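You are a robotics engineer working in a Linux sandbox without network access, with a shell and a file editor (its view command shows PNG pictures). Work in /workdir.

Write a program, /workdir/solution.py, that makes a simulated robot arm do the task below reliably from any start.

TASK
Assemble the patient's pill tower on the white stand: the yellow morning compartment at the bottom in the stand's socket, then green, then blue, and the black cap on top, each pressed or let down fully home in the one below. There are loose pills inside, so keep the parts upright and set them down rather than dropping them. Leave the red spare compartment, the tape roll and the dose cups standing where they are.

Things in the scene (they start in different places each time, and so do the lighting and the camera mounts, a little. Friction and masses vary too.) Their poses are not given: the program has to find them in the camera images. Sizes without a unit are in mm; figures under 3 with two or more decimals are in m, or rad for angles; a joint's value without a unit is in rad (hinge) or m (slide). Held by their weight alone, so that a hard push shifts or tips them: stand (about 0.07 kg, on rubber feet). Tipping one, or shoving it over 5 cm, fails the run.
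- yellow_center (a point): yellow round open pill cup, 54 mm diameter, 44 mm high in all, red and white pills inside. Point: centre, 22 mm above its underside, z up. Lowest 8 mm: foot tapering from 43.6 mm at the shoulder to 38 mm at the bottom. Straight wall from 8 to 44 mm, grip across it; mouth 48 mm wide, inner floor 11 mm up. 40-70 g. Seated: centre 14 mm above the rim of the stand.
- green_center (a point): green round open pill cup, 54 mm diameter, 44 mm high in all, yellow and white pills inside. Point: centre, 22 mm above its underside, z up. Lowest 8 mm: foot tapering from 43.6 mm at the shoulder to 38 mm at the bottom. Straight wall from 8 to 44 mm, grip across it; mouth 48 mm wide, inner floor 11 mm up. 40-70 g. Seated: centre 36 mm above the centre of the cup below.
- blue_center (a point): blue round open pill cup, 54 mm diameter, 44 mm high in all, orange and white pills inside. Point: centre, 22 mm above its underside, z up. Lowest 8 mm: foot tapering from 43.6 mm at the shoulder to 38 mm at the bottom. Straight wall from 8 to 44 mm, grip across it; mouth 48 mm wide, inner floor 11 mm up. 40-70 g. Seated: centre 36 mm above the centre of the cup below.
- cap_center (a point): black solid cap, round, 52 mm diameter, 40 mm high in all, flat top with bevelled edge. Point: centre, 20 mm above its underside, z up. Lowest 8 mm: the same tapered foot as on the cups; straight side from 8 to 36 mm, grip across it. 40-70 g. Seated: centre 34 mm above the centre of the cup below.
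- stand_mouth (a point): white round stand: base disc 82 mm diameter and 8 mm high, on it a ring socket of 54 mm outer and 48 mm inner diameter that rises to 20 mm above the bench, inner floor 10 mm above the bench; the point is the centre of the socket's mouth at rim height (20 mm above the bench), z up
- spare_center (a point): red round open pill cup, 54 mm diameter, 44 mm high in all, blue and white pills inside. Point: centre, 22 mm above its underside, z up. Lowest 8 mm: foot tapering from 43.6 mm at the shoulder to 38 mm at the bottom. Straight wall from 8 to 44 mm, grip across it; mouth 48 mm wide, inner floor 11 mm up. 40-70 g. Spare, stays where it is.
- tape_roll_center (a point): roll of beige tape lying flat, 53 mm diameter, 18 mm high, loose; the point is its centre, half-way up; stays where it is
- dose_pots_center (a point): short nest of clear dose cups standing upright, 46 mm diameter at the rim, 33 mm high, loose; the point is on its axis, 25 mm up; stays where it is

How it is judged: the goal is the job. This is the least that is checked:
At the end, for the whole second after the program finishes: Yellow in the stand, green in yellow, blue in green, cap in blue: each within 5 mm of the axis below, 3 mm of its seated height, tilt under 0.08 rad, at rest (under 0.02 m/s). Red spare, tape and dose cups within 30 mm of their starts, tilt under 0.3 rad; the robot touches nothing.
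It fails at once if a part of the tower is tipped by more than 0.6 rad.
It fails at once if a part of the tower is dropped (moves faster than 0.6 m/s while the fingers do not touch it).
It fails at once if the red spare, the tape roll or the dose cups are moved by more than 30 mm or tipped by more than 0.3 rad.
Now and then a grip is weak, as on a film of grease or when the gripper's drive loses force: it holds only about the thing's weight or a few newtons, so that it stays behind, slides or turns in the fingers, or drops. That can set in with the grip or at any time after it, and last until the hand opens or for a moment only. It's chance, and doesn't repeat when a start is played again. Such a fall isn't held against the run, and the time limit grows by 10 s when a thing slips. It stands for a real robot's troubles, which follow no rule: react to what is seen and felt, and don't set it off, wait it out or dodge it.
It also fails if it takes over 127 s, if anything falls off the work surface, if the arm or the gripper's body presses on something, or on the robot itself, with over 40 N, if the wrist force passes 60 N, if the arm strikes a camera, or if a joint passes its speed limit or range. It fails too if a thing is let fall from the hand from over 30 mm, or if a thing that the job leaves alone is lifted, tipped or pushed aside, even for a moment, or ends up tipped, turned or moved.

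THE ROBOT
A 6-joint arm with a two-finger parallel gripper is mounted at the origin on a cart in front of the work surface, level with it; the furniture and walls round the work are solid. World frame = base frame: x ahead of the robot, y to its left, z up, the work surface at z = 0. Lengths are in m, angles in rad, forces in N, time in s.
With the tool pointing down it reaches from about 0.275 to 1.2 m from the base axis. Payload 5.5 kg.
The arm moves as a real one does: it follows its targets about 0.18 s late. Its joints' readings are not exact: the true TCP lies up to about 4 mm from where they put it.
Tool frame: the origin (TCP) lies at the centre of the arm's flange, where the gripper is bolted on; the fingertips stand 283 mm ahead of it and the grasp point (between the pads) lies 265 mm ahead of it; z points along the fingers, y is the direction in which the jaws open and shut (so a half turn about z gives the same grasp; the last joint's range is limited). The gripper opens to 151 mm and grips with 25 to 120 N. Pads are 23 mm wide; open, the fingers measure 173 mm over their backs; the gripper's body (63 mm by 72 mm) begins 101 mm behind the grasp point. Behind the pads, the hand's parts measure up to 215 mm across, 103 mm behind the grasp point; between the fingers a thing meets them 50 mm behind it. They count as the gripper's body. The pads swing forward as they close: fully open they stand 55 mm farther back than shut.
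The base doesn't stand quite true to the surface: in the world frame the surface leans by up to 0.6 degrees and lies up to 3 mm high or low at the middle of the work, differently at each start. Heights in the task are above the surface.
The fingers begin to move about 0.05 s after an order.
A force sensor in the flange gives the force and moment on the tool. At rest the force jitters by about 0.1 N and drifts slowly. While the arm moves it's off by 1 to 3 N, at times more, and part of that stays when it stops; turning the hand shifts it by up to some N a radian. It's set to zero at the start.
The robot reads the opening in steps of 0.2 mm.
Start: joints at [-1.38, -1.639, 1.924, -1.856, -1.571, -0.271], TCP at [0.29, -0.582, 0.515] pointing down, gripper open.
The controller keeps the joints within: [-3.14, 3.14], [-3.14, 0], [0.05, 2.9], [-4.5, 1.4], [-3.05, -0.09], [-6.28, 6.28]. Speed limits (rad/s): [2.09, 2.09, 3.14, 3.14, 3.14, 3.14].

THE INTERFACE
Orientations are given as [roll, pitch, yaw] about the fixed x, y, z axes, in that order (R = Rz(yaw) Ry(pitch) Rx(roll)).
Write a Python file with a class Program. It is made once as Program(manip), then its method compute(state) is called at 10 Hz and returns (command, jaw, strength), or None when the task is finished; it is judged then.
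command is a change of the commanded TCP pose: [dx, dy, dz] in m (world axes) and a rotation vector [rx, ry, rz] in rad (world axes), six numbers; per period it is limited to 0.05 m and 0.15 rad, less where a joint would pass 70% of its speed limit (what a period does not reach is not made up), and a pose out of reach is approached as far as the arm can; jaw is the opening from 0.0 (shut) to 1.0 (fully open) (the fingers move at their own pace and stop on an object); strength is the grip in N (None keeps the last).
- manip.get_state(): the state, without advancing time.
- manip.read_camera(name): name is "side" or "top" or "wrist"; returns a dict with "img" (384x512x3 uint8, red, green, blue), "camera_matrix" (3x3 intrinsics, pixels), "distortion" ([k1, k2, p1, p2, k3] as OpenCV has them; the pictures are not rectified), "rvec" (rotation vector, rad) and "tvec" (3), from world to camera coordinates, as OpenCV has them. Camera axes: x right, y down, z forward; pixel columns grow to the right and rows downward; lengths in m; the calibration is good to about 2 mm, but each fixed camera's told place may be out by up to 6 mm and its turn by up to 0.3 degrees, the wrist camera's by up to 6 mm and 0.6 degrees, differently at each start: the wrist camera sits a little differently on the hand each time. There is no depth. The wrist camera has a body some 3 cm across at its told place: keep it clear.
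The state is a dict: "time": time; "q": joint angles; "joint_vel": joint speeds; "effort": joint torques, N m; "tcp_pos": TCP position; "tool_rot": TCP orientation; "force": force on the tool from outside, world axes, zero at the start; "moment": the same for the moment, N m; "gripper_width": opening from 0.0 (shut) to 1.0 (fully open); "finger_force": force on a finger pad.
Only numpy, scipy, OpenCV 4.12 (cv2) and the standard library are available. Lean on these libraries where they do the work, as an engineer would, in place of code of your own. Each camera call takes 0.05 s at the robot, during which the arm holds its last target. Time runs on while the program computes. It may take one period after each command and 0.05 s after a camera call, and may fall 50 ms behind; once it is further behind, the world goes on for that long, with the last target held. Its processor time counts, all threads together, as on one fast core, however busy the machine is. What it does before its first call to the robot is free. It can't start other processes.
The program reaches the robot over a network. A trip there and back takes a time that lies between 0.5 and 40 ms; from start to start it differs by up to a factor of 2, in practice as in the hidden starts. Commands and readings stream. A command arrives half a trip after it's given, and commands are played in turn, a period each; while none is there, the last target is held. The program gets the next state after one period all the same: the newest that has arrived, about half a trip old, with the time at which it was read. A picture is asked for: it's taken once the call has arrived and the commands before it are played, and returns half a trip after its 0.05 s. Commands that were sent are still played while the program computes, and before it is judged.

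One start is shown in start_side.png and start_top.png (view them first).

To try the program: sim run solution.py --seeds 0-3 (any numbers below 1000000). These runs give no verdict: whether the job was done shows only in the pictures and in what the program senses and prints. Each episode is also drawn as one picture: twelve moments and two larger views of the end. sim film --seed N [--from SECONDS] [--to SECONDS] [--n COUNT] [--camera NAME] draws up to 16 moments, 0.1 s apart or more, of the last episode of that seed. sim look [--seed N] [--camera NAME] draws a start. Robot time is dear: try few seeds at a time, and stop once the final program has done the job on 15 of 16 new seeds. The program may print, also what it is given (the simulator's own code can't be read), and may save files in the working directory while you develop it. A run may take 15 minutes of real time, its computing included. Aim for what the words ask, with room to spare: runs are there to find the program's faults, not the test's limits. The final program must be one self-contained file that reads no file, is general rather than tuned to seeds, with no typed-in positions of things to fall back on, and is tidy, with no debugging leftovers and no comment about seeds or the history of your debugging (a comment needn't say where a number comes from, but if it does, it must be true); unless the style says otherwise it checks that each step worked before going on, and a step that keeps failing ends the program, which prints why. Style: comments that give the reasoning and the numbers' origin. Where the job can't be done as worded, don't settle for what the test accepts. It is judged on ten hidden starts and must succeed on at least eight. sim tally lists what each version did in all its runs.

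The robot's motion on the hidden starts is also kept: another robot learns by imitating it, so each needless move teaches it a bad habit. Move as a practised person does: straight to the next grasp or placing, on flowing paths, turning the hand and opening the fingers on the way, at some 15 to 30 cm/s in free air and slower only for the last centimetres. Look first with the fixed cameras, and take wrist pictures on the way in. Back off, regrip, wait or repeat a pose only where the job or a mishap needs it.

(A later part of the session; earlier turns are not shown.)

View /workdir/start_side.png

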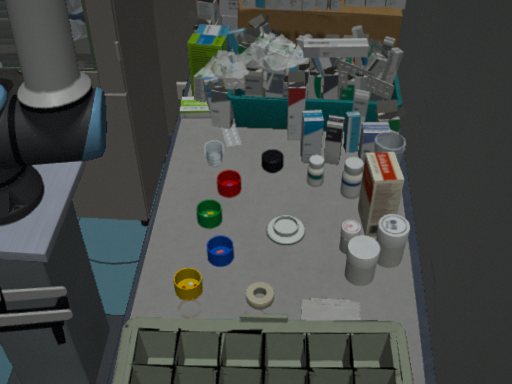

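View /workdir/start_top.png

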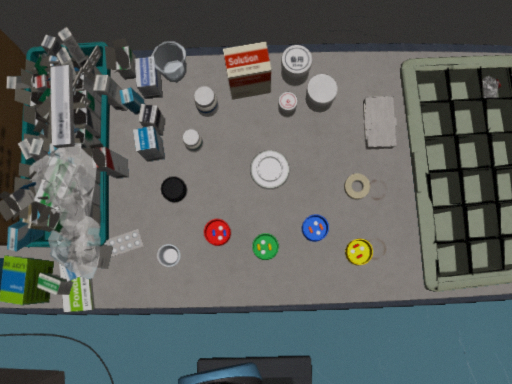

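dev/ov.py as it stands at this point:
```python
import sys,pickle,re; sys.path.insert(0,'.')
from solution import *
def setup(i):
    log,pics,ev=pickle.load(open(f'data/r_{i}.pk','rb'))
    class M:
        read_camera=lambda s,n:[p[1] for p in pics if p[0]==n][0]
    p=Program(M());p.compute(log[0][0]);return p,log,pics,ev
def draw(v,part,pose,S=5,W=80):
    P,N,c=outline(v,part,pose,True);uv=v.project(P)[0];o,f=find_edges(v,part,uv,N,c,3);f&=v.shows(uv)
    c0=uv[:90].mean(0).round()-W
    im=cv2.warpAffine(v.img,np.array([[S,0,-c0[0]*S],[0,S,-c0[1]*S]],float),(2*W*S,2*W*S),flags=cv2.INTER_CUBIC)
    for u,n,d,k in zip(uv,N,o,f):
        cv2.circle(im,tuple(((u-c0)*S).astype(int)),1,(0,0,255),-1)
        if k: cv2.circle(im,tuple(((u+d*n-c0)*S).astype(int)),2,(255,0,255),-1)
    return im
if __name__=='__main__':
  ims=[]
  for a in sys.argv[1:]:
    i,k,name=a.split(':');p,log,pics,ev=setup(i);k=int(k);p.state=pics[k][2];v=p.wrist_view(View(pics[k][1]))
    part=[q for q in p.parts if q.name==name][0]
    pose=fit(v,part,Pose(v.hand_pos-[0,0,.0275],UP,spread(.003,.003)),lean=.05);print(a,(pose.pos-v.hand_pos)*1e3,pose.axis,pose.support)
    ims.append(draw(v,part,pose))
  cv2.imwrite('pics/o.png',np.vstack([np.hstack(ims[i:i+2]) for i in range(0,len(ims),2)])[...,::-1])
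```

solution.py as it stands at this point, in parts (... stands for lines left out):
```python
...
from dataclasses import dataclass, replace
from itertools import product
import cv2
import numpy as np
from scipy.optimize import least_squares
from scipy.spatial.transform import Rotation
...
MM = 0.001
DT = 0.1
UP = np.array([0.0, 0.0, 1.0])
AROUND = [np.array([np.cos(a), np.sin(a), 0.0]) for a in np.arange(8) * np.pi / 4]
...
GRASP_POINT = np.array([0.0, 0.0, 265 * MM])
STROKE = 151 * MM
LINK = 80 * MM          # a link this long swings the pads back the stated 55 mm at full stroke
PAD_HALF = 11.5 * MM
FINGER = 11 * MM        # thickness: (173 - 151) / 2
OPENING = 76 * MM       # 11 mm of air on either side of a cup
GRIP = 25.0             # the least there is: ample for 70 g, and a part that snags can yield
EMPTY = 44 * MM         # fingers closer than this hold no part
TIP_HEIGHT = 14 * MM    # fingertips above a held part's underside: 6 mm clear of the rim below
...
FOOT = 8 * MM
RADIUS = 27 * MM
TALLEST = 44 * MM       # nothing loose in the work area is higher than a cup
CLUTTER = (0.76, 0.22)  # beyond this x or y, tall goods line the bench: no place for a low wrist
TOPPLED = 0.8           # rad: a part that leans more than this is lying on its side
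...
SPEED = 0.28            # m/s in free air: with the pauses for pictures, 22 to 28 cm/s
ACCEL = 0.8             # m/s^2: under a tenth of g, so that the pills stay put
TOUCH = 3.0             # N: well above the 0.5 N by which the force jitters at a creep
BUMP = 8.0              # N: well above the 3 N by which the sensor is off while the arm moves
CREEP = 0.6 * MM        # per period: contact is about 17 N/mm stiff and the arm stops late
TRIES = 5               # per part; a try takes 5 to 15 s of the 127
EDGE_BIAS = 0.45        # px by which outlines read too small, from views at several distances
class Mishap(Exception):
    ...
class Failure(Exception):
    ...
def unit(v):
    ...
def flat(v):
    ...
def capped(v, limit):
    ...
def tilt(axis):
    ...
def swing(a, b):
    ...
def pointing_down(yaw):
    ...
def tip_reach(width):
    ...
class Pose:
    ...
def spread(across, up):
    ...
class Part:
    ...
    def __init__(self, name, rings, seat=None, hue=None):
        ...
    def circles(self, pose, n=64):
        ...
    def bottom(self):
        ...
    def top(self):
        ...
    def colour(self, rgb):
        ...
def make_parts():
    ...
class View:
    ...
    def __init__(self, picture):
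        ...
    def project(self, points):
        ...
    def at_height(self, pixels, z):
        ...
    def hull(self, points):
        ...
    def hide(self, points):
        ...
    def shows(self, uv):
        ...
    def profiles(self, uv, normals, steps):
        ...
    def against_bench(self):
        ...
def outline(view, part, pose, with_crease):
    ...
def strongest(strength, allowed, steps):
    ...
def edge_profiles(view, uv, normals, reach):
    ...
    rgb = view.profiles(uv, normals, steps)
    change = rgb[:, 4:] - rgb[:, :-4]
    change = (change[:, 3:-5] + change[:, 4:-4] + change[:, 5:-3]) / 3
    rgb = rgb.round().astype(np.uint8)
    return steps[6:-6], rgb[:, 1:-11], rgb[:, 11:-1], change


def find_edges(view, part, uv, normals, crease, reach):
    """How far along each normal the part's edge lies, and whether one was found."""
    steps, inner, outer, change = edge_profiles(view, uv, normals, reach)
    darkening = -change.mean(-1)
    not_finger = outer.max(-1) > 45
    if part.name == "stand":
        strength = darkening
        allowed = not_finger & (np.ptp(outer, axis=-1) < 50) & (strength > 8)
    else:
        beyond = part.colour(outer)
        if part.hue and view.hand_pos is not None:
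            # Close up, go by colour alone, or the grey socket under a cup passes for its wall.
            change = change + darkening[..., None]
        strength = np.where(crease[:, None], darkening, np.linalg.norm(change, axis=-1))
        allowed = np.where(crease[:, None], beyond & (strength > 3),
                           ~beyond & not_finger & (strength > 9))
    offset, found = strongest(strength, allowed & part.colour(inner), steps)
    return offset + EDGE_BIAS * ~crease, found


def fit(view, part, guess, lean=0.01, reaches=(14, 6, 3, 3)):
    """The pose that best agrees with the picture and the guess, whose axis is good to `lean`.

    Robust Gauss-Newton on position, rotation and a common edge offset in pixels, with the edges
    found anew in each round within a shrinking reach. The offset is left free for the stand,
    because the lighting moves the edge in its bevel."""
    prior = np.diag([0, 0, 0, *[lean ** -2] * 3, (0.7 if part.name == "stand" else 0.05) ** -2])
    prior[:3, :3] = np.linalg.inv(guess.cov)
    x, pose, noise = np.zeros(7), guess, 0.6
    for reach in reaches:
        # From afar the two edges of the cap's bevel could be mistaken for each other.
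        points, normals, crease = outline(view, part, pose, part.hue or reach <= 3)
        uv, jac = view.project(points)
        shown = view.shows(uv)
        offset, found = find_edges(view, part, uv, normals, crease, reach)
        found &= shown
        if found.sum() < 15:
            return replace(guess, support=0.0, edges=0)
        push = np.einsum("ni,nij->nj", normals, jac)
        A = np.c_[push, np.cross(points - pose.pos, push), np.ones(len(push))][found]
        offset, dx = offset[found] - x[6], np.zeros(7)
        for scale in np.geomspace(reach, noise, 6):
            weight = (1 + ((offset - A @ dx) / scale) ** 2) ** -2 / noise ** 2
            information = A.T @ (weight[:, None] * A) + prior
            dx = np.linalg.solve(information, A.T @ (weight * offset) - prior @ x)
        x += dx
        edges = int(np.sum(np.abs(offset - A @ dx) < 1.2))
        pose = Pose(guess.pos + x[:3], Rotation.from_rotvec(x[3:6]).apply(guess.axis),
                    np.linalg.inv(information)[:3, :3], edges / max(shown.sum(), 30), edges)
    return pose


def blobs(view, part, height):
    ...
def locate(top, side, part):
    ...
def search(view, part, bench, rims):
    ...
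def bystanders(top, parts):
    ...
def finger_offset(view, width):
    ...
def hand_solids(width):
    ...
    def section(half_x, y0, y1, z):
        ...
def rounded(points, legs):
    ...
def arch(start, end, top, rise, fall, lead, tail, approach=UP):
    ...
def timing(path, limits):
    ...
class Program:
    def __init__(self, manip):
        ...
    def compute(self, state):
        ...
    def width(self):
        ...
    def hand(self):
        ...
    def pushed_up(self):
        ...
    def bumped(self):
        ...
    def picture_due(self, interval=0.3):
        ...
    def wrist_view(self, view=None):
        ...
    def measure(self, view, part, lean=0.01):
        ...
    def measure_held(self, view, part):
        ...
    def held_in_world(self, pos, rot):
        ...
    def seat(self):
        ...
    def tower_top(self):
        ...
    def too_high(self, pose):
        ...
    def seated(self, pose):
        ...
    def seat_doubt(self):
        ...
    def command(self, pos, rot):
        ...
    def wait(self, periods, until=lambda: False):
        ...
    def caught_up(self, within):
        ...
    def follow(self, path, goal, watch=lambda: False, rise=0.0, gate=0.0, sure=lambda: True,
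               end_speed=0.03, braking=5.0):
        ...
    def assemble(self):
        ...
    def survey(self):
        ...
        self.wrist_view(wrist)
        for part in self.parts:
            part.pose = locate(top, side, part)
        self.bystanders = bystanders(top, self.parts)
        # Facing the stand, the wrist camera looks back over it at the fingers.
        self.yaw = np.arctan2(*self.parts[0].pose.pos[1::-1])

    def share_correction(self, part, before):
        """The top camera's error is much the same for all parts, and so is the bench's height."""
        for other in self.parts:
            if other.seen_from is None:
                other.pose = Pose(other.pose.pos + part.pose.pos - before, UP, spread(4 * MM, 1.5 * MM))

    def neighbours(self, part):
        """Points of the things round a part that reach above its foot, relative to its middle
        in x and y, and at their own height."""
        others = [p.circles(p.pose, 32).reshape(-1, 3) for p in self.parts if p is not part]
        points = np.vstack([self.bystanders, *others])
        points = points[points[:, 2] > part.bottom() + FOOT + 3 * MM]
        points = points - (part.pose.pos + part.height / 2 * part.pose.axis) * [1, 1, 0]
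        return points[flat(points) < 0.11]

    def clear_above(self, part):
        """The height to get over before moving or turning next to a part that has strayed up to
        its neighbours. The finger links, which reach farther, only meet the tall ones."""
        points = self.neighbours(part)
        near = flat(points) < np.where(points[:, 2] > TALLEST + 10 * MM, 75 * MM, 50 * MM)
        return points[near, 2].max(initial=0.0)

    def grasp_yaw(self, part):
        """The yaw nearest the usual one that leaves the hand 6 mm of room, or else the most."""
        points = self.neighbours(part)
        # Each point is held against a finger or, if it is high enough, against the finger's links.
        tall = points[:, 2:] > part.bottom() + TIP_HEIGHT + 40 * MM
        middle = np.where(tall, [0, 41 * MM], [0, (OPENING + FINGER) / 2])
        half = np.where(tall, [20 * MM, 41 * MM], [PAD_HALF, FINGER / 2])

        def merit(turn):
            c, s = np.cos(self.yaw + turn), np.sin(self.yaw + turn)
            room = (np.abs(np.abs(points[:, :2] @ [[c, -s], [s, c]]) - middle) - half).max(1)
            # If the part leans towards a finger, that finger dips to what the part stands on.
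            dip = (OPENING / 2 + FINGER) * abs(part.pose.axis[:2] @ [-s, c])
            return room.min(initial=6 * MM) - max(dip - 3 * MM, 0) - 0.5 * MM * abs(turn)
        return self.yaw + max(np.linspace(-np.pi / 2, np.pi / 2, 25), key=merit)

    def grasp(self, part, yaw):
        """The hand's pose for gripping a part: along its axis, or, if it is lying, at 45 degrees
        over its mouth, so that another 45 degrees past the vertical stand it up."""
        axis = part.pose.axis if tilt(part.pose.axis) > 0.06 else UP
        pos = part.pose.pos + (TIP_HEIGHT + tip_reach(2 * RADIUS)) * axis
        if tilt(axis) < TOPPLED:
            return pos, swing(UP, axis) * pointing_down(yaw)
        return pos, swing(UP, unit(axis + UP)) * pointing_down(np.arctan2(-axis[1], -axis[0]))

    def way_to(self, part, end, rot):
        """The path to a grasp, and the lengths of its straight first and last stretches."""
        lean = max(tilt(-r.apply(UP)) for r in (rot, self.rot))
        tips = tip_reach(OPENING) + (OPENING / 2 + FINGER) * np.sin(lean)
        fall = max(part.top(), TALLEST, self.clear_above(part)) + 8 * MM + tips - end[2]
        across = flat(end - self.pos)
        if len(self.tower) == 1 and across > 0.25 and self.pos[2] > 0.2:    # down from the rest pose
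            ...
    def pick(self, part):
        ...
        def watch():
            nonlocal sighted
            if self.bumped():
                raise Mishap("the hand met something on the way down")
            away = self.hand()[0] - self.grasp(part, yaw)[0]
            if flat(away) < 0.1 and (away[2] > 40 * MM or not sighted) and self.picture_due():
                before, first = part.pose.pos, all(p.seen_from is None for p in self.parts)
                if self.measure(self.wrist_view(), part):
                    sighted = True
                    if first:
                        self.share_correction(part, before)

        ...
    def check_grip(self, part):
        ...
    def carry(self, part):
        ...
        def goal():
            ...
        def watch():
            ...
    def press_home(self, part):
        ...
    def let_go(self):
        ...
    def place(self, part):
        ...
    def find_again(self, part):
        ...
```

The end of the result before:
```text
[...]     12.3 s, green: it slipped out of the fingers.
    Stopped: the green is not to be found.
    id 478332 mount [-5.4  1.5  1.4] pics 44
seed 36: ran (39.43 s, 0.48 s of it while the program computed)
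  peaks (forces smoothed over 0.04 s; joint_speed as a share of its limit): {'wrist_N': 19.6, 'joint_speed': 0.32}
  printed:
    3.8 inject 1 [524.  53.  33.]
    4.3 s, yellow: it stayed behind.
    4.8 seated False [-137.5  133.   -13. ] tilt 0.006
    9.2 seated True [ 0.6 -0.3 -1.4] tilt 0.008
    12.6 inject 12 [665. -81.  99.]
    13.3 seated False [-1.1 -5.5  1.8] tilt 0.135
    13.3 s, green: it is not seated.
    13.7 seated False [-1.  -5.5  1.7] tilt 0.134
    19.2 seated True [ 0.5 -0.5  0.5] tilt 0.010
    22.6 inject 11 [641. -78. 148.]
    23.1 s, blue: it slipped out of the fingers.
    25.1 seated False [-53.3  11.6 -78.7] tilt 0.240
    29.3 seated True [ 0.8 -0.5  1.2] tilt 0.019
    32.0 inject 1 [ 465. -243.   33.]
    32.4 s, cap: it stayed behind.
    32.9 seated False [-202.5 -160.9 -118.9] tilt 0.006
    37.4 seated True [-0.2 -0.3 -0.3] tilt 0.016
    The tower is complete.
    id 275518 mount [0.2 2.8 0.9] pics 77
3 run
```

```bash
cd /workdir; cat > dev/d2.py <<'E'
import sys,time; sys.path.insert(0,'dev'); from ov import *
p,log,pics,ev=setup('478332');k0=[i for i,q in enumerate(pics) if q[0]=='side'][1];ims=[]
for k in [i for i in range(k0-1,len(pics)) if pics[i][0]=='wrist'][:4]:
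    p.state=pics[k][2];v=p.wrist_view(View(pics[k][1]));part=p.parts[2];res=[]
    for c in blobs(v,part,.02):
        for ax in AROUND:
            r=fit(v,part,Pose(c-.022*ax,ax,spread(.015,.008)),lean=.2,reaches=(14,10,6,3,3));res.append(r)
    res.sort(key=lambda r:-r.support);print(k,[(r.pos.round(3),r.axis.round(2),round(r.support,2),r.edges) for r in res[:2]])
    v.img=v.img.copy();v.img[v.hidden>0,0]=200
    ims.append(draw(v,part,res[0]) if res else cv2.resize(v.img,(800,800)))
cv2.imwrite('pics/o.png',np.vstack([np.hstack(ims[:2]),np.hstack(ims[2:])])[...,::-1])
E
python3 dev/d2.py
```

View /workdir/pics/o.png

```text
21 [(array([ 0.597, -0.178,  0.02 ]), array([ 0.06, -1.  , -0.  ]), np.float64(0.79), 54), (array([ 0.623, -0.201,  0.017]), array([-0.96, -0.04,  0.26]), np.float64(0.66), 45)]
23 [(array([ 0.593, -0.175,  0.02 ]), array([ 0.06, -1.  , -0.01]), np.float64(0.92), 83), (array([ 0.596, -0.22 ,  0.019]), array([-0.05,  1.  ,  0.04]), np.float64(0.72), 65)]
26 [(array([ 0.592, -0.174,  0.016]), array([ 0.06, -1.  , -0.  ]), np.float64(0.93), 84), (array([ 0.595, -0.22 ,  0.017]), array([-0.06,  1.  ,  0.04]), np.float64(0.72), 65)]
28 [(array([ 0.592, -0.175,  0.018]), array([ 0.06, -1.  , -0.01]), np.float64(0.92), 83), (array([ 0.595, -0.22 ,  0.019]), array([-0.05,  1.  ,  0.04]), np.float64(0.73), 66)]
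```

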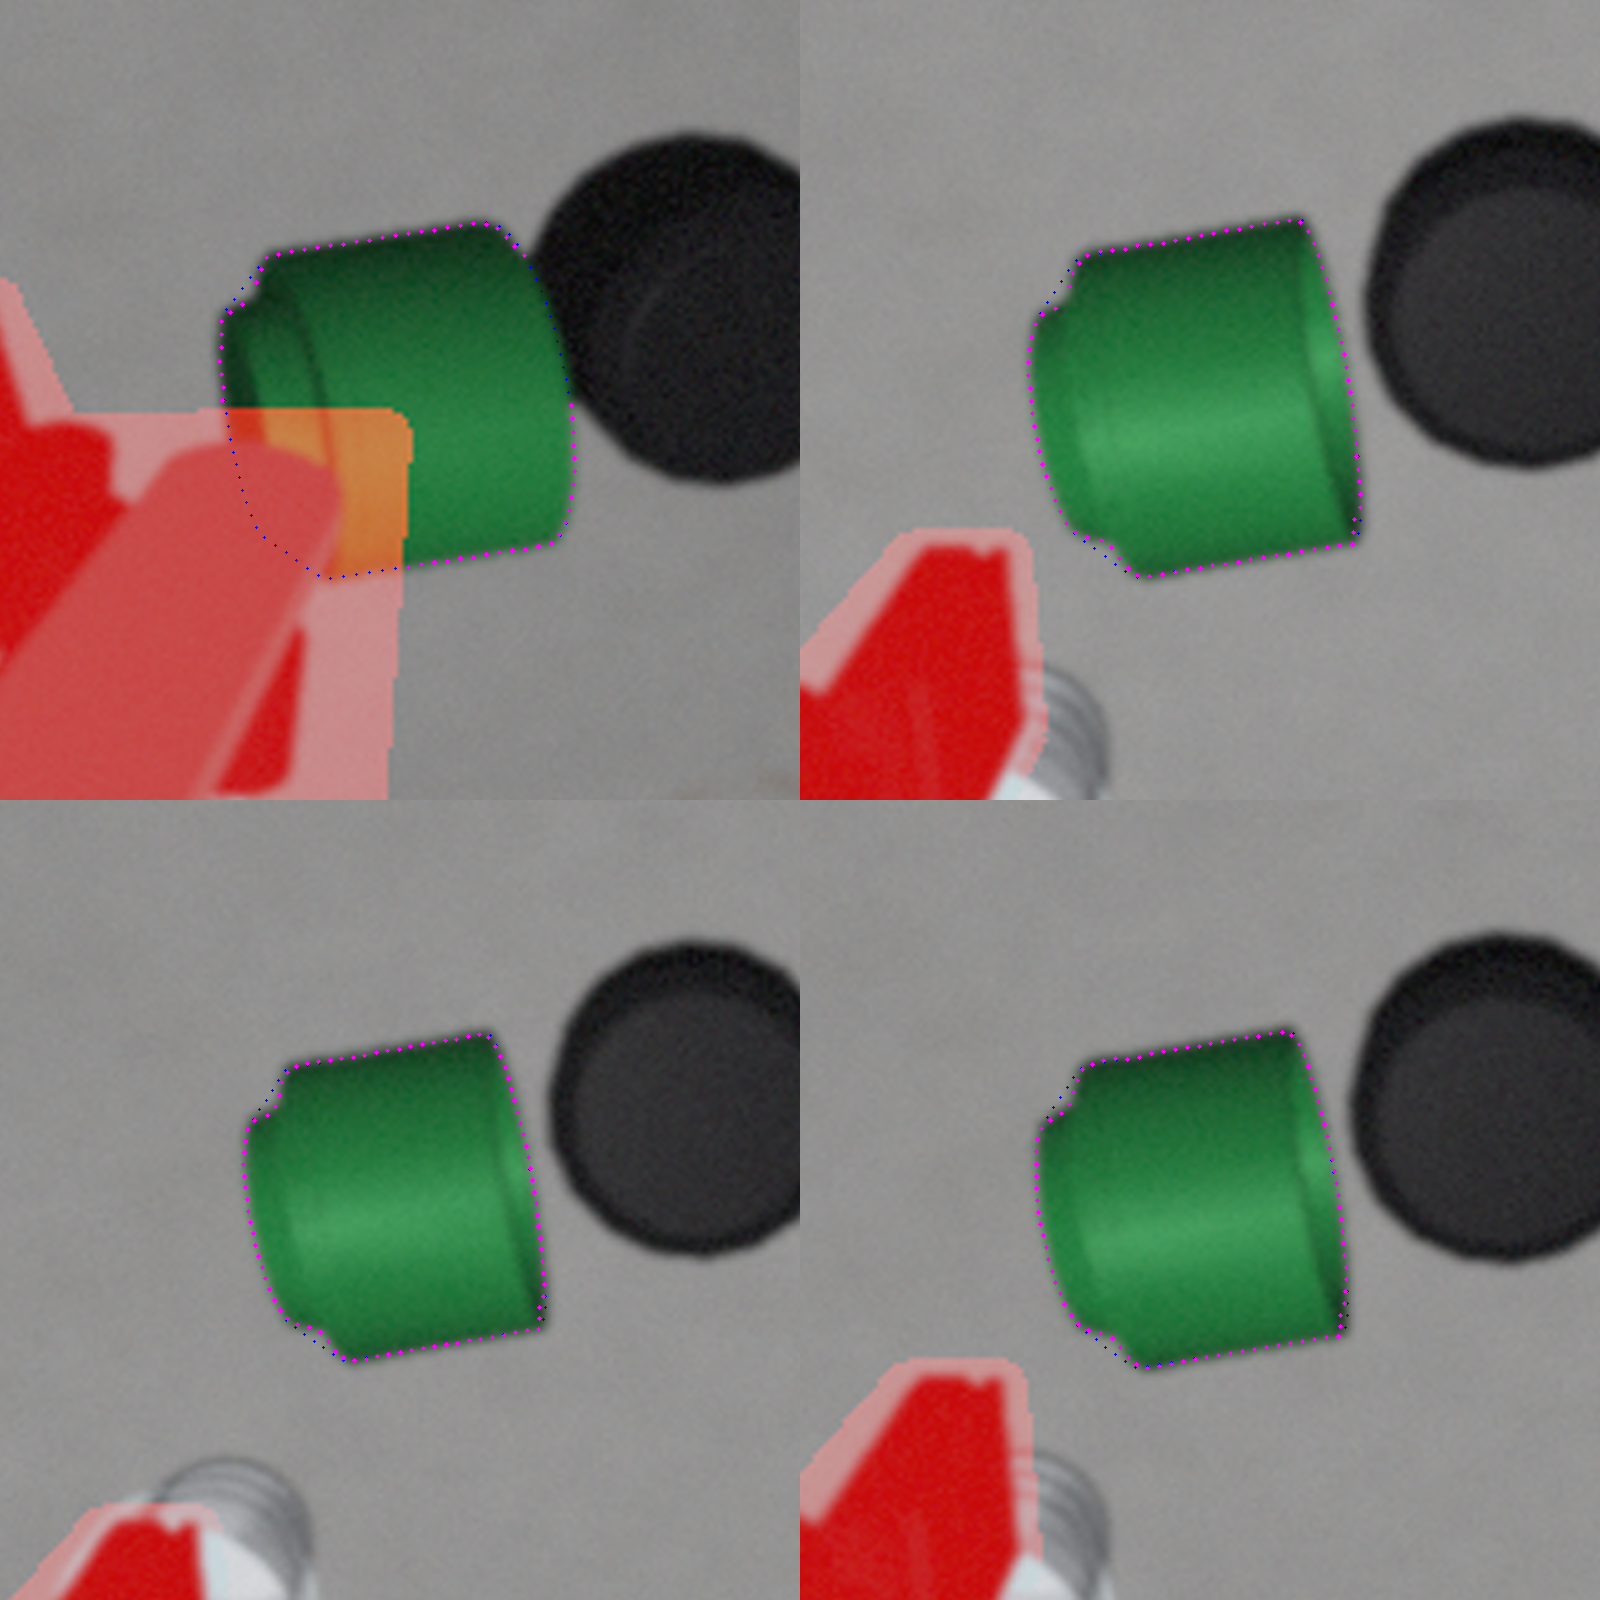

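```bash
cd /workdir; python3 - <<'E'
s=open('solution.py').read()
def rep(a,b):
    global s
    assert s.count(a)==1,a; s=s.replace(a,b)
rep("def find_edges(view, part, uv, normals, crease, reach):","def find_edges(view, part, pose, uv, normals, crease, reach):")
rep("find_edges(view, part, uv, normals","find_edges(view, part, pose, uv, normals")
rep('''view.hand_pos is not None:
            # Close up, go by colour alone, or the grey socket under a cup passes for its wall.''','''view.hand_pos is not None and tilt(pose.axis) < TOPPLED:
            # Close up, go by colour alone, or the grey socket under a cup passes for its wall.
            # The flanks of a lying cup are too dark for that.''')
open('solution.py','w').write(s)
E
sed -i 's/find_edges(v,part,uv/find_edges(v,part,pose,uv/' dev/ov.py; python3 dev/d2.py; python3 dev/mk.py mix; sim run dev/run.py --seeds 35,33,17 | grep -v 'drawn\|search'
```

```text
21 [(array([ 0.6  , -0.176,  0.026]), array([ 0.07, -1.  ,  0.01]), np.float64(0.79), 54), (array([ 0.627, -0.199,  0.023]), array([-0.96, -0.01,  0.27]), np.float64(0.65), 44)]
23 [(array([ 0.595, -0.177,  0.028]), array([ 0.06, -1.  , -0.03]), np.float64(0.93), 84), (array([ 0.598, -0.222,  0.027]), array([-0.05,  1.  ,  0.07]), np.float64(0.72), 65)]
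26 [(array([ 0.595, -0.176,  0.027]), array([ 0.06, -1.  , -0.03]), np.float64(0.93), 84), (array([ 0.597, -0.222,  0.026]), array([-0.05,  1.  ,  0.06]), np.float64(0.73), 66)]
28 [(array([ 0.595, -0.177,  0.029]), array([ 0.06, -1.  , -0.03]), np.float64(0.93), 84), (array([ 0.598, -0.222,  0.027]), array([-0.05,  1.  ,  0.07]), np.float64(0.73), 66)]
seed 35: ran (41.1 s, 0.62 s of it while the program computed)
  peaks (forces smoothed over 0.04 s; joint_speed as a share of its limit): {'wrist_N': 19.79, 'joint_speed': 0.44}
  printed:
    6.3 inject 18 [663. -73.  44.]
    6.8 seated True [ 0.8 -0.6  0.1] tilt 0.006
    10.6 inject 12 [ 622. -108.  112.]
    11.0 s, green: it slipped out of the fingers.
    The green cup has fallen over: its pills must be checked.
    13.4 seated False [ -66.5 -105.1  -19.4] tilt 1.606
    21.4 seated True [ 1.3 -0.9  1.5] tilt 0.023
    26.9 inject 1 [515.  45.  32.]
    27.3 s, blue: it stayed behind.
    27.8 seated False [-151.3  121.3  -83.9] tilt 0.007
    31.6 seated True [ 1.  -0.8  1. ] tilt 0.013
    33.9 inject 1 [ 608. -253.   31.]
    34.4 s, cap: it stayed behind.
    34.9 seated False [ -56.9 -177.3 -120.1] tilt 0.020
    39.0 seated True [-0.3  0.1 -1.1] tilt 0.017
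    The tower is complete.
    id 478332 mount [-5.4  1.5  1.4] pics 74
seed 33: stopped at 27.07 s: the force at the wrist passed 60 N (27.07 s, 0.51 s of it while the program computed)
  peaks (forces smoothed over 0.04 s; joint_speed as a share of its limit): {'wrist_N': 60.13, 'joint_speed': 0.52}
  printed:
    5.5 inject 12 [620.  -3.  89.]
    5.9 s, yellow: it slipped out of the fingers.
    6.5 seated False [-46.3  47.2 -11.8] tilt 0.010
    10.7 seated True [ 0.3 -0.   0.2] tilt 0.005
    13.4 inject 5 [ 606. -236.   93.]
    13.8 s, green: it slipped out of the fingers.
    14.5 seated False [ -43.9 -204.   -46.9] tilt 0.003
    18.7 seated True [ 0.4 -0.2  0.2] tilt 0.004
    21.6 inject 7 [531. -44. 139.]
    22.0 s, blue: it slipped out of the fingers.
    The blue cup has fallen over: its pills must be checked.
    24.2 seated False [-161.6  -54.7  -55.4] tilt 1.571
seed 17: ran (20.39 s, 0.64 s of it while the program computed)
  peaks (forces smoothed over 0.04 s; joint_speed as a share of its limit): {'wrist_N': 43.29, 'joint_speed': 0.25}
  printed:
    4.6 inject 13 [675. -52.  63.]
    5.2 seated True [-0.9 -0.6  2.2] tilt 0.009
    7.9 inject 6 [626.  98. 107.]
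    8.2 s, green: it slipped out of the fingers.
    9.0 seated False [-60.1 168.9 -47.8] tilt 0.013
    13.4 seated True [ 0.1 -0.2 -0.3] tilt 0.008
    16.3 inject 7 [556.  24. 143.]
    16.8 s, blue: it slipped out of the fingers.
    The blue cup has fallen over: its pills must be checked.
    18.9 seated False [-120.8  143.7  -53.9] tilt 1.575
    Stopped: the blue lies so that the wrist would have to lean into the clutter.
    id 239526 mount [ 2.5  0.  -5.3] pics 36
3 run
```

```bash
cd /workdir; sim film --seed 33 --from 24.2 --to 27.1 --n 8 --camera wrist
```

View /workdir/pics/part_4_33.png

```text
picture: /workdir/pics/part_4_33.png
```

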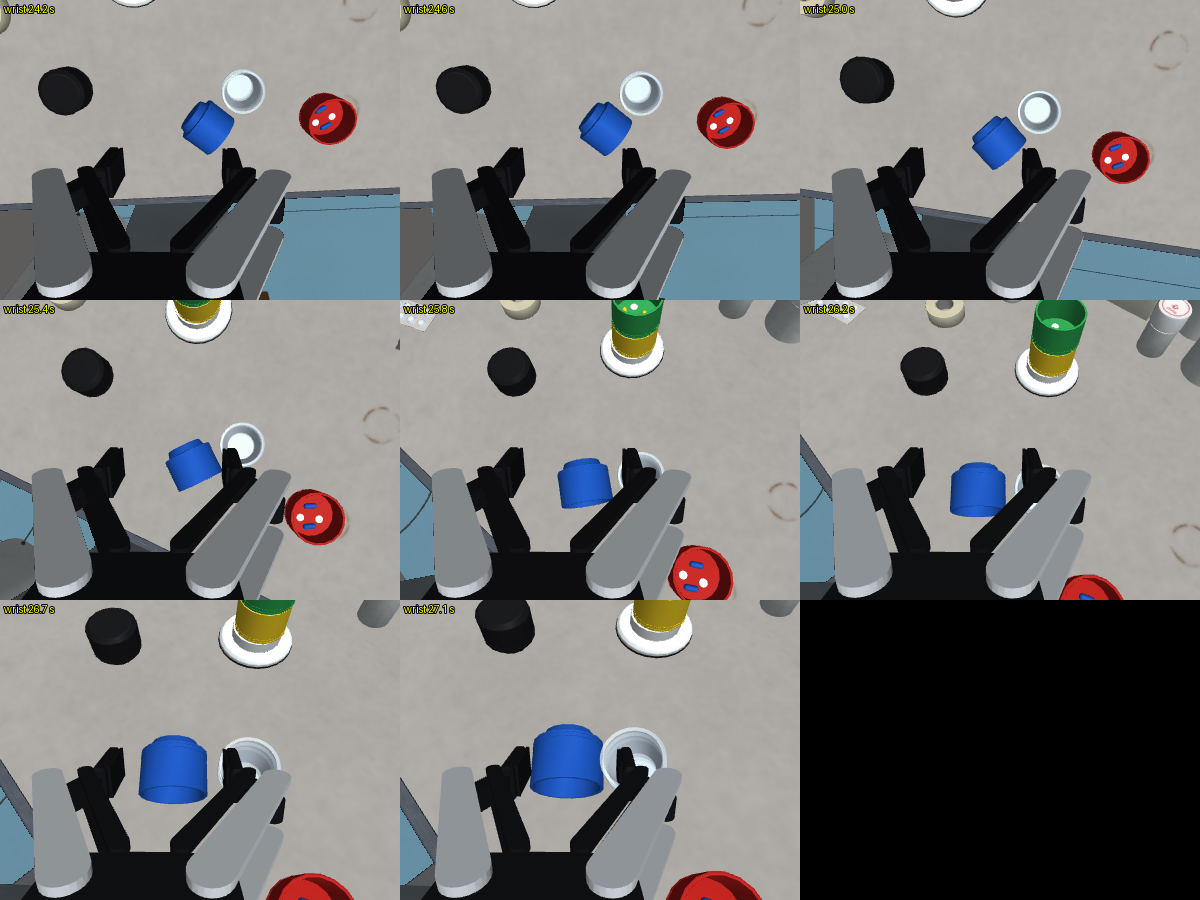

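```bash
cd /workdir; python3 - <<'E'
s=open('solution.py').read()
def between(a,b,new):
    global s
    i=s.index(a); j=s.index(b,i) if b else len(s); s=s[:i]+new+s[j:]
def rep(a,b):
    global s
    assert s.count(a)==1,a; s=s.replace(a,b)
between('    def grasp_yaw(','    def grasp(','''    def grasp_yaw(self, part):
        """The yaw nearest the usual one that leaves the hand 6 mm of room, or else the most.
        A lying part allows only one."""
        points, axis = self.neighbours(part), part.pose.axis
        # Each point is held against a finger or, if it is high enough, against the finger's links.
        tall = points[:, 2:] > part.bottom() + TIP_HEIGHT + 40 * MM
        middle = np.where(tall, [0, 41 * MM], [0, (OPENING + FINGER) / 2])
        half = np.where(tall, [20 * MM, 41 * MM], [PAD_HALF, FINGER / 2])

        def room(yaw):
            c, s = np.cos(yaw), np.sin(yaw)
            gaps = np.abs(np.abs(points[:, :2] @ [[c, -s], [s, c]]) - middle) - half
            return gaps.max(1).min(initial=6 * MM)

        def merit(yaw):
            # If the part leans towards a finger, that finger dips to what the part stands on.
            dip = (OPENING / 2 + FINGER) * abs(axis[:2] @ [-np.sin(yaw), np.cos(yaw)])
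            return room(yaw) - max(dip - 3 * MM, 0) - 0.5 * MM * abs(yaw - self.yaw)

        if tilt(axis) < TOPPLED:
            return max(self.yaw + np.linspace(-np.pi / 2, np.pi / 2, 25), key=merit)
        yaw = np.arctan2(-axis[1], -axis[0])
        if room(yaw) < 0:
            raise Failure(f"the {part.name} lies against something, with no room for the fingers")
        return yaw

''')
rep('''        if tilt(axis) < TOPPLED:
            return pos, swing(UP, axis) * pointing_down(yaw)
        return pos, swing(UP, unit(axis + UP)) * pointing_down(np.arctan2(-axis[1], -axis[0]))
''','''        if tilt(axis) > TOPPLED:
            axis = unit(axis + UP)
        return pos, swing(UP, axis) * pointing_down(yaw)
''')
between('    def share_correction','    def neighbours','''    def share_correction(self, shift):
        """The top camera's error is much the same for all things, and so is the bench's height."""
        self.bystanders = self.bystanders + shift * [1, 1, 0]
        for part in self.parts:
            if part.seen_from is None:
                part.pose = Pose(part.pose.pos + shift, UP, spread(4 * MM, 1.5 * MM))

''')
rep("self.share_correction(part, before)","self.share_correction(part.pose.pos - before)")
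open('solution.py','w').write(s)
E
python3 dev/mk.py mix; sim run dev/run.py --seeds 33,35 | grep -v 'drawn\|search\|seated'; python3 -m pyflakes solution.py 2>&1 | head -3; awk 'length>110' solution.py; sed -n 338,650p solution.py
```

```text
seed 33: ran (44.01 s, 0.35 s of it while the program computed)
  peaks (forces smoothed over 0.04 s; joint_speed as a share of its limit): {'wrist_N': 12.49, 'joint_speed': 0.57}
  printed:
    5.5 inject 12 [620.  -3.  89.]
    5.9 s, yellow: it slipped out of the fingers.
    13.4 inject 5 [ 607. -236.   94.]
    13.8 s, green: it slipped out of the fingers.
    21.6 inject 7 [531. -44. 139.]
    22.0 s, blue: it slipped out of the fingers.
    The blue cup has fallen over: its pills must be checked.
    37.0 inject 1 [523.  50.  30.]
    37.5 s, cap: it stayed behind.
    The tower is complete.
    id 233163 mount [ 4.6  0.7 -0.6] pics 78
seed 35: ran (41.63 s, 0.64 s of it while the program computed)
  peaks (forces smoothed over 0.04 s; joint_speed as a share of its limit): {'wrist_N': 11.35, 'joint_speed': 0.44}
  printed:
    6.3 inject 18 [663. -74.  44.]
    11.1 inject 12 [ 622. -108.  112.]
    11.4 s, green: it slipped out of the fingers.
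    The green cup has fallen over: its pills must be checked.
    27.4 inject 1 [514.  45.  32.]
    27.9 s, blue: it stayed behind.
    34.5 inject 1 [ 608. -253.   31.]
    34.9 s, cap: it stayed behind.
    The tower is complete.
    id 478332 mount [-5.4  1.5  1.4] pics 76
2 run
        centres = sorted(blobs(view, part, floor + part.height / 2), key=lambda c: flat(c - part.pose.pos))
        for centre, axis in product([c for c in centres[:3] if flat(c - part.pose.pos) < 0.35], axes):
            guess = Pose(centre - part.height / 2 * axis, axis, spread(15 * MM, 8 * MM))
            pose = fit(view, part, guess, lean=0.2, reaches=(14, 10, 6, 3, 3))
            # Upside down, a part has the outline of an upright one 8 mm lower: the bench decides.
            above = part.circles(pose)[..., 2].min() - bench
            wrong = abs(above) if tilt(pose.axis) > np.pi - TOPPLED else -above
            score = pose.support - 0.04 * max(wrong / MM - 3, 0) - 0.04 * tilt(pose.axis)
            if pose.edges >= 55 and score > best_score:
                best, best_score = pose, score
        if best_score > 0.92:
            break
    return best


def bystanders(top, parts):
    """Points of all that stands out from the bench and is not a part of the tower. One picture
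    gives no heights, so all are taken to be as tall as a cup."""
    stand = parts[0]
    around = stand.pose.pos + 1.3 * (stand.circles(stand.pose) - stand.pose.pos)
    u, v = top.project(around)[0].astype(int).T
    bench = np.median(top.img[v, u], axis=0)
    ratio = cv2.blur(top.img, (2, 2)) / bench
    mask = ((np.abs(ratio.mean(-1) - 1) > 0.2) | (np.ptp(ratio, axis=-1) > 0.15)).astype(np.uint8)
    v, u = np.nonzero(cv2.morphologyEx(mask, cv2.MORPH_OPEN, np.ones((2, 2)))[::2, ::2])
    points = top.at_height(2 * np.c_[u, v], TALLEST / 2) + TALLEST / 2 * UP
    for part in parts:
        points = points[flat(points - part.pose.pos) > part.rings[0, 0] + 10 * MM]
    return points


def finger_offset(view, width):
    """Where the wrist camera sees the fingertips, less where they are, in the hand's frame.

    This is the error of the camera's mount at the depth that matters. None if they don't show."""
    tips, outward = [], []
    for side in (-1, 1):
        tips += [(x * MM, side * width / 2, tip_reach(width)) for x in np.linspace(-7, 8, 12)]
        tips += [(PAD_HALF, side * (width / 2 + y * MM), tip_reach(width)) for y in range(5, 10)]
        outward += [(0, -side, 0)] * 12 + [(1, 0, 0)] * 5
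    shift = np.zeros(3)
    for reach in (18, 6, 3):
        uv, jac = view.project(view.hand_pos + view.hand_rot.apply(tips + shift))
        jac = jac @ view.hand_rot.as_matrix()
        normals = unit(np.einsum("nij,nj->ni", jac, outward))
        steps, inner, _, change = edge_profiles(view, uv, normals, reach)
        brightening = change.mean(-1)
        offset, found = strongest(brightening, (inner.max(-1) < 75) & (brightening > 10), steps)
        if found.sum() < 20:
            return None
        A, b = np.einsum("ni,nij->nj", normals, jac)[found] * MM, offset[found] + EDGE_BIAS
        result = least_squares(lambda x: A @ x - b, np.zeros(3), loss="cauchy", f_scale=0.7)
        shift += result.x * MM
    good = np.sum(np.abs(result.fun) < 1.2) >= 27 and np.linalg.norm(shift) < 11 * MM
    return shift if good else None


def hand_solids(width):
    """Corners of rough convex covers of the fingers and their links, in the hand's frame."""
    def section(half_x, y0, y1, z):
        return [(x, y, z) for x in (-half_x, half_x) for y in (y0, y1)]
    y, tip = width / 2, tip_reach(width)
    finger = section(PAD_HALF, y, y + FINGER, tip) + section(PAD_HALF, y, y + 14 * MM, tip - 45 * MM)
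    link = (section(15 * MM, y + 7 * MM, y + 44 * MM, tip - 42 * MM)
            + section(20 * MM, 7 * MM, 55 * MM, -115 * MM))
    return [np.array(solid) * [1, side, 1] for solid in (finger, link) for side in (-1, 1)]


# ---------------------------------------------------------------------------------- motion

def rounded(points, legs):
    """A path through the points, 1 mm apart, each corner cut by a parabola with the given legs."""
    pieces, t = [points[0]], np.linspace(0, 1, 200)[:, None]
    for before, corner, after, (lead, tail) in zip(points, points[1:], points[2:], legs):
        a, b = corner + capped(before - corner, lead), corner + capped(after - corner, tail)
        pieces.append((1 - t) ** 2 * a + 2 * t * (1 - t) * corner + t ** 2 * b)
    dense = np.vstack([*pieces, points[-1]])
    run = np.r_[0, np.cumsum(np.linalg.norm(np.diff(dense, axis=0), axis=1))]
    even = np.linspace(0, run[-1], max(int(run[-1] / MM), 8))
    return np.column_stack([np.interp(even, run, column) for column in dense.T])


def arch(start, end, top, rise, fall, lead, tail, approach=UP):
    """Straight up by `rise`, over at height `top`, and straight down against `approach` for the
    last `fall`. The two bends take `lead` and `tail` of the way across."""
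    first = np.r_[start[:2], max(top, start[2])]
    second = end + (top - end[2]) / approach[2] * approach
    squeeze = min(1.0, flat(second - first) / (lead + tail))
    return rounded([start, first, second, end],
                   [(max(first[2] - start[2] - rise, 0), lead * squeeze),
                    (tail * squeeze, max(np.linalg.norm(second - end) - fall, 0))])


def timing(path, limits):
    """Times along a path from rest, within a speed limit for each point and within ACCEL."""
    ds = max(np.linalg.norm(np.diff(path, axis=0), axis=1).mean(), 1e-6)
    s = np.arange(len(path)) * ds
    bend = np.linalg.norm(np.gradient(np.gradient(path, ds, axis=0), ds, axis=0), axis=1)
    v2 = np.minimum(limits ** 2, ACCEL / (bend + 0.1))
    v2[0] = 0.0
    gain = 2 * ACCEL * s
    v2 = np.minimum.accumulate(v2 - gain) + gain
    v = np.sqrt(np.maximum(np.minimum.accumulate((v2 + gain)[::-1])[::-1] - gain, 0))
    return np.r_[0, np.cumsum(2 * ds / (v[1:] + v[:-1]))]


class Program:
    def __init__(self, manip):
        self.manip = manip
        self.parts = make_parts()
        self.tower = self.parts[:1]
        self.held = None        # pose of the gripped part in the hand's frame
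        self.opening = OPENING
        self.sinking = False    # the last command was downward
        self.forces = []
        self.mount_error = None
        self.pictured = -np.inf
        self.script = self.assemble()

    def compute(self, state):
        self.state = state
        self.forces.append(state["force"][2])
        try:
            return next(self.script, None)
        except Failure as why:
            print(f"Stopped: {why}.")
            return None

    # What is sensed.

    @property
    def width(self):
        return self.state["gripper_width"] * STROKE

    def hand(self):
        rot = Rotation.from_euler("xyz", self.state["tool_rot"])
        return self.state["tcp_pos"] + rot.apply(GRASP_POINT), rot

    def pushed_up(self):
        """The sensor's offset changes as the arm moves, so the last second serves as its zero."""
        return self.forces[-1] - np.median(self.forces[-10:])

    def bumped(self):
        return self.sinking and self.pushed_up() > BUMP

    def picture_due(self, interval=0.3):
        """Each picture holds the arm up for 0.05 s, so they are spaced out."""
        return self.state["time"] - self.pictured > interval

    def wrist_view(self, view=None):
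        """A wrist picture with the hand's pose at that moment, the mount's error taken out."""
        view = view or View(self.manip.read_camera("wrist"))
        self.pictured = self.state["time"]
        view.hand_rot = Rotation.from_matrix(view.R.T) * self.mount_rot.inv()
        view.hand_pos = view.eye - view.hand_rot.apply(self.mount_pos)
        if self.mount_error is None and self.held is None:
            self.mount_error = finger_offset(view, self.width)
        if self.mount_error is not None:
            view.eye = view.eye - view.hand_rot.apply(self.mount_error)
        for solid in hand_solids(self.width):
            view.hide(view.hand_pos + view.hand_rot.apply(solid))
        return view

    def measure(self, view, part, lean=0.01):
        """Refine a resting part's pose with a wrist picture. True if it was seen."""
        # The arm's error changes as it moves, so earlier sightings count for less.
        moved = 0.0 if part.seen_from is None else np.linalg.norm(view.eye - part.seen_from)
        doubt = spread(0.3 * MM + 0.01 * moved, 0.1 * MM + 0.003 * moved)
        guess = replace(part.pose, cov=part.pose.cov + doubt)
        pose = fit(view, part, guess, lean)
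        if pose.support < 0.6:      # it may have been nudged
            starts = [guess.pos, *(guess.pos + 15 * MM * side for side in AROUND)]
            wide = guess.cov + spread(8 * MM, 1 * MM)
            pose = max((fit(view, part, Pose(start, guess.axis, wide), lean) for start in starts),
                       key=lambda found: found.edges)
            if pose.support < 0.7 or pose.edges < 30:
                return False
        part.pose, part.seen_from = pose, view.eye
        return True

    def measure_held(self, view, part):
        """Update the part's pose in the fingers and hide it in the view. True if it was seen.

        It is looked for where it was, and only then slid down, turned or shifted on the pads."""
        rot, best = view.hand_rot, None
        for shifted, turned, slid in product((0, -14 * MM, 14 * MM), (0, 0.35, -0.35), (0, 12 * MM, 24 * MM)):
            turn = rot * Rotation.from_rotvec([0, turned, 0])
            guess = Pose(view.hand_pos + turn.apply(self.held.pos + [shifted, 0, 0]) - slid * UP,
                         turn.apply(self.held.axis), spread(3 * MM, 5 * MM))
            pose = fit(view, part, guess, part.lean_doubt * (3 if turned else 1))
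            if best is None or pose.support > best.support + 0.05:
                best = pose
            if best.support > 0.72:
                break
        seen = best.support > 0.55
        if seen:
            self.held = replace(best, pos=rot.inv().apply(best.pos - view.hand_pos),
                                axis=rot.inv().apply(best.axis))
        view.hide(part.circles(self.held_in_world(view.hand_pos, rot), 24))
        return seen

    def held_in_world(self, pos, rot):
        return Pose(pos + rot.apply(self.held.pos), rot.apply(self.held.axis), spread(2 * MM, 2 * MM))

    def seat(self):
        """Where the underside of the next part belongs."""
        below = self.tower[-1]
        return below.pose.pos + below.seat * below.pose.axis

    def tower_top(self):
        return self.seat()[2] + FOOT

    def too_high(self, pose):
        """A foot that has caught on the rim stands 8 mm too high."""
        return pose.pos[2] - self.seat()[2] > self.seat_doubt() + 2.5 * MM

    def seated(self, pose):
        """A foot that is home has 2.2 mm of play; one that is not stands high, or leans."""
        off = pose.pos - self.seat()
        return flat(off) < 4 * MM and off[2] > -5 * MM and not self.too_high(pose) and tilt(pose.axis) < 0.07

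    def seat_doubt(self):
        """The stand's height comes from the bench's, a cup's from its own size in the picture."""
        return 3 * MM if len(self.tower) == 1 else 1.5 * MM

    # Moving. Each of these generators yields one command per period.

    def command(self, pos, rot):
        shift = (pos - rot.apply(GRASP_POINT)) - (self.pos - self.rot.apply(GRASP_POINT))
        turn = (rot * self.rot.inv()).as_rotvec()
        self.sinking = pos[2] < self.pos[2] - 0.1 * MM
        self.pos, self.rot = pos, rot
        return np.r_[shift, turn], self.opening / STROKE, GRIP

    def wait(self, periods, until=lambda: False):
        for _ in range(periods):
            if until():
                return
            yield self.command(self.pos, self.rot)

    def caught_up(self, within):
        return np.linalg.norm(self.hand()[0] - self.pos) < within

    def follow(self, path, goal, watch=lambda: False, rise=0.0, gate=0.0, sure=lambda: True,
               end_speed=0.03, braking=5.0):
        """Move along a path whose end drifts to goal() as the pictures refine it.

        The hand turns between the first `rise` and the last `gate` metres, and enters these only
        when it is lined up and sure(). Near the end the speed is `end_speed` plus `braking` times
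        the way left. watch() runs every period and ends the move by returning True. The result
        is False if the move had to be given up at the gate."""
        last = max(len(path) - 1 - int(gate / MM), 4)
        first = min(int(rise / MM), last - 3)
        limits = np.minimum(SPEED, end_speed + braking * MM * np.arange(len(path))[::-1])
        turning = (goal()[1] * self.rot.inv()).magnitude()      # at 0.8 rad/s on average, at most
        limits[first:last] = np.minimum(limits[first:last], 0.8 * (last - first) * MM / (turning + 1e-6))
        times = timing(path, limits)
        clock, turned, drift, held_up = 0.0, 0.0, np.zeros(3), 0
        while clock < times[-1] and not watch():
            pos, rot = goal()
            drift += capped(0.7 * (pos - path[-1] - drift), 6 * MM)
            # A part that has slid down in the fingers needs its headroom back at once.
            drift[2] += np.clip((pos - path[-1] - drift)[2], 0, 15 * MM)
            lined_up = np.linalg.norm(pos - path[-1] - drift) < 1.5 * MM
            if gate and clock <= times[last] < clock + DT and not (lined_up and sure()):
                clock, held_up = times[last], held_up + 1
                if held_up > 15:
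                    return False
            else:
                clock += DT
            u = np.interp(clock, times[[first, last]], [0, 1])
            eased = u * u * (3 - 2 * u)
            share = (eased - turned) / (1 - turned) if turned < 0.999 else 0.7
            turn = capped(share * (rot * self.rot.inv()).as_rotvec(), 0.13)
            turned = eased
            here = np.array([np.interp(clock, times, column) for column in path.T])
            yield self.command(here + drift, Rotation.from_rotvec(turn) * self.rot)
        return True

    # The job.

    def assemble(self):
        """The whole job. It ends with the fingertips 30 mm above the cap."""
        self.survey()
        for part in self.parts[1:]:
            for _ in range(TRIES):
                try:
                    yield from self.pick(part)
                    yield from self.place(part)
                    break
                except Mishap as why:
                    print(f"{self.state['time']:.1f} s, {part.name}: {why}.")
                    yield from self.find_again(part)
                    if self.seated(part.pose):
                        break
            else:
                raise Failure(f"the {part.name} is not in place after {TRIES} tries")
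            self.tower.append(part)
        cap, rot = self.tower[-1], self.rot
        end = np.r_[self.pos[:2], cap.pose.pos[2] + cap.height + 30 * MM + tip_reach(OPENING)]
        yield from self.follow(rounded([self.pos, end], []), lambda: (end, rot))
        yield from self.wait(4, lambda: self.caught_up(5 * MM))
        print("The tower is complete.")

    def survey(self):
        """Look with all cameras while the arm is still at rest and out of their way."""
        self.pos, self.rot = self.hand()
        top, side, wrist = (View(self.manip.read_camera(n)) for n in ("top", "side", "wrist"))
        self.mount_rot = self.rot.inv() * Rotation.from_matrix(wrist.R.T)
        self.mount_pos = self.rot.inv().apply(wrist.eye - self.pos)
        self.wrist_view(wrist)
        for part in self.parts:
            part.pose = locate(top, side, part)
```

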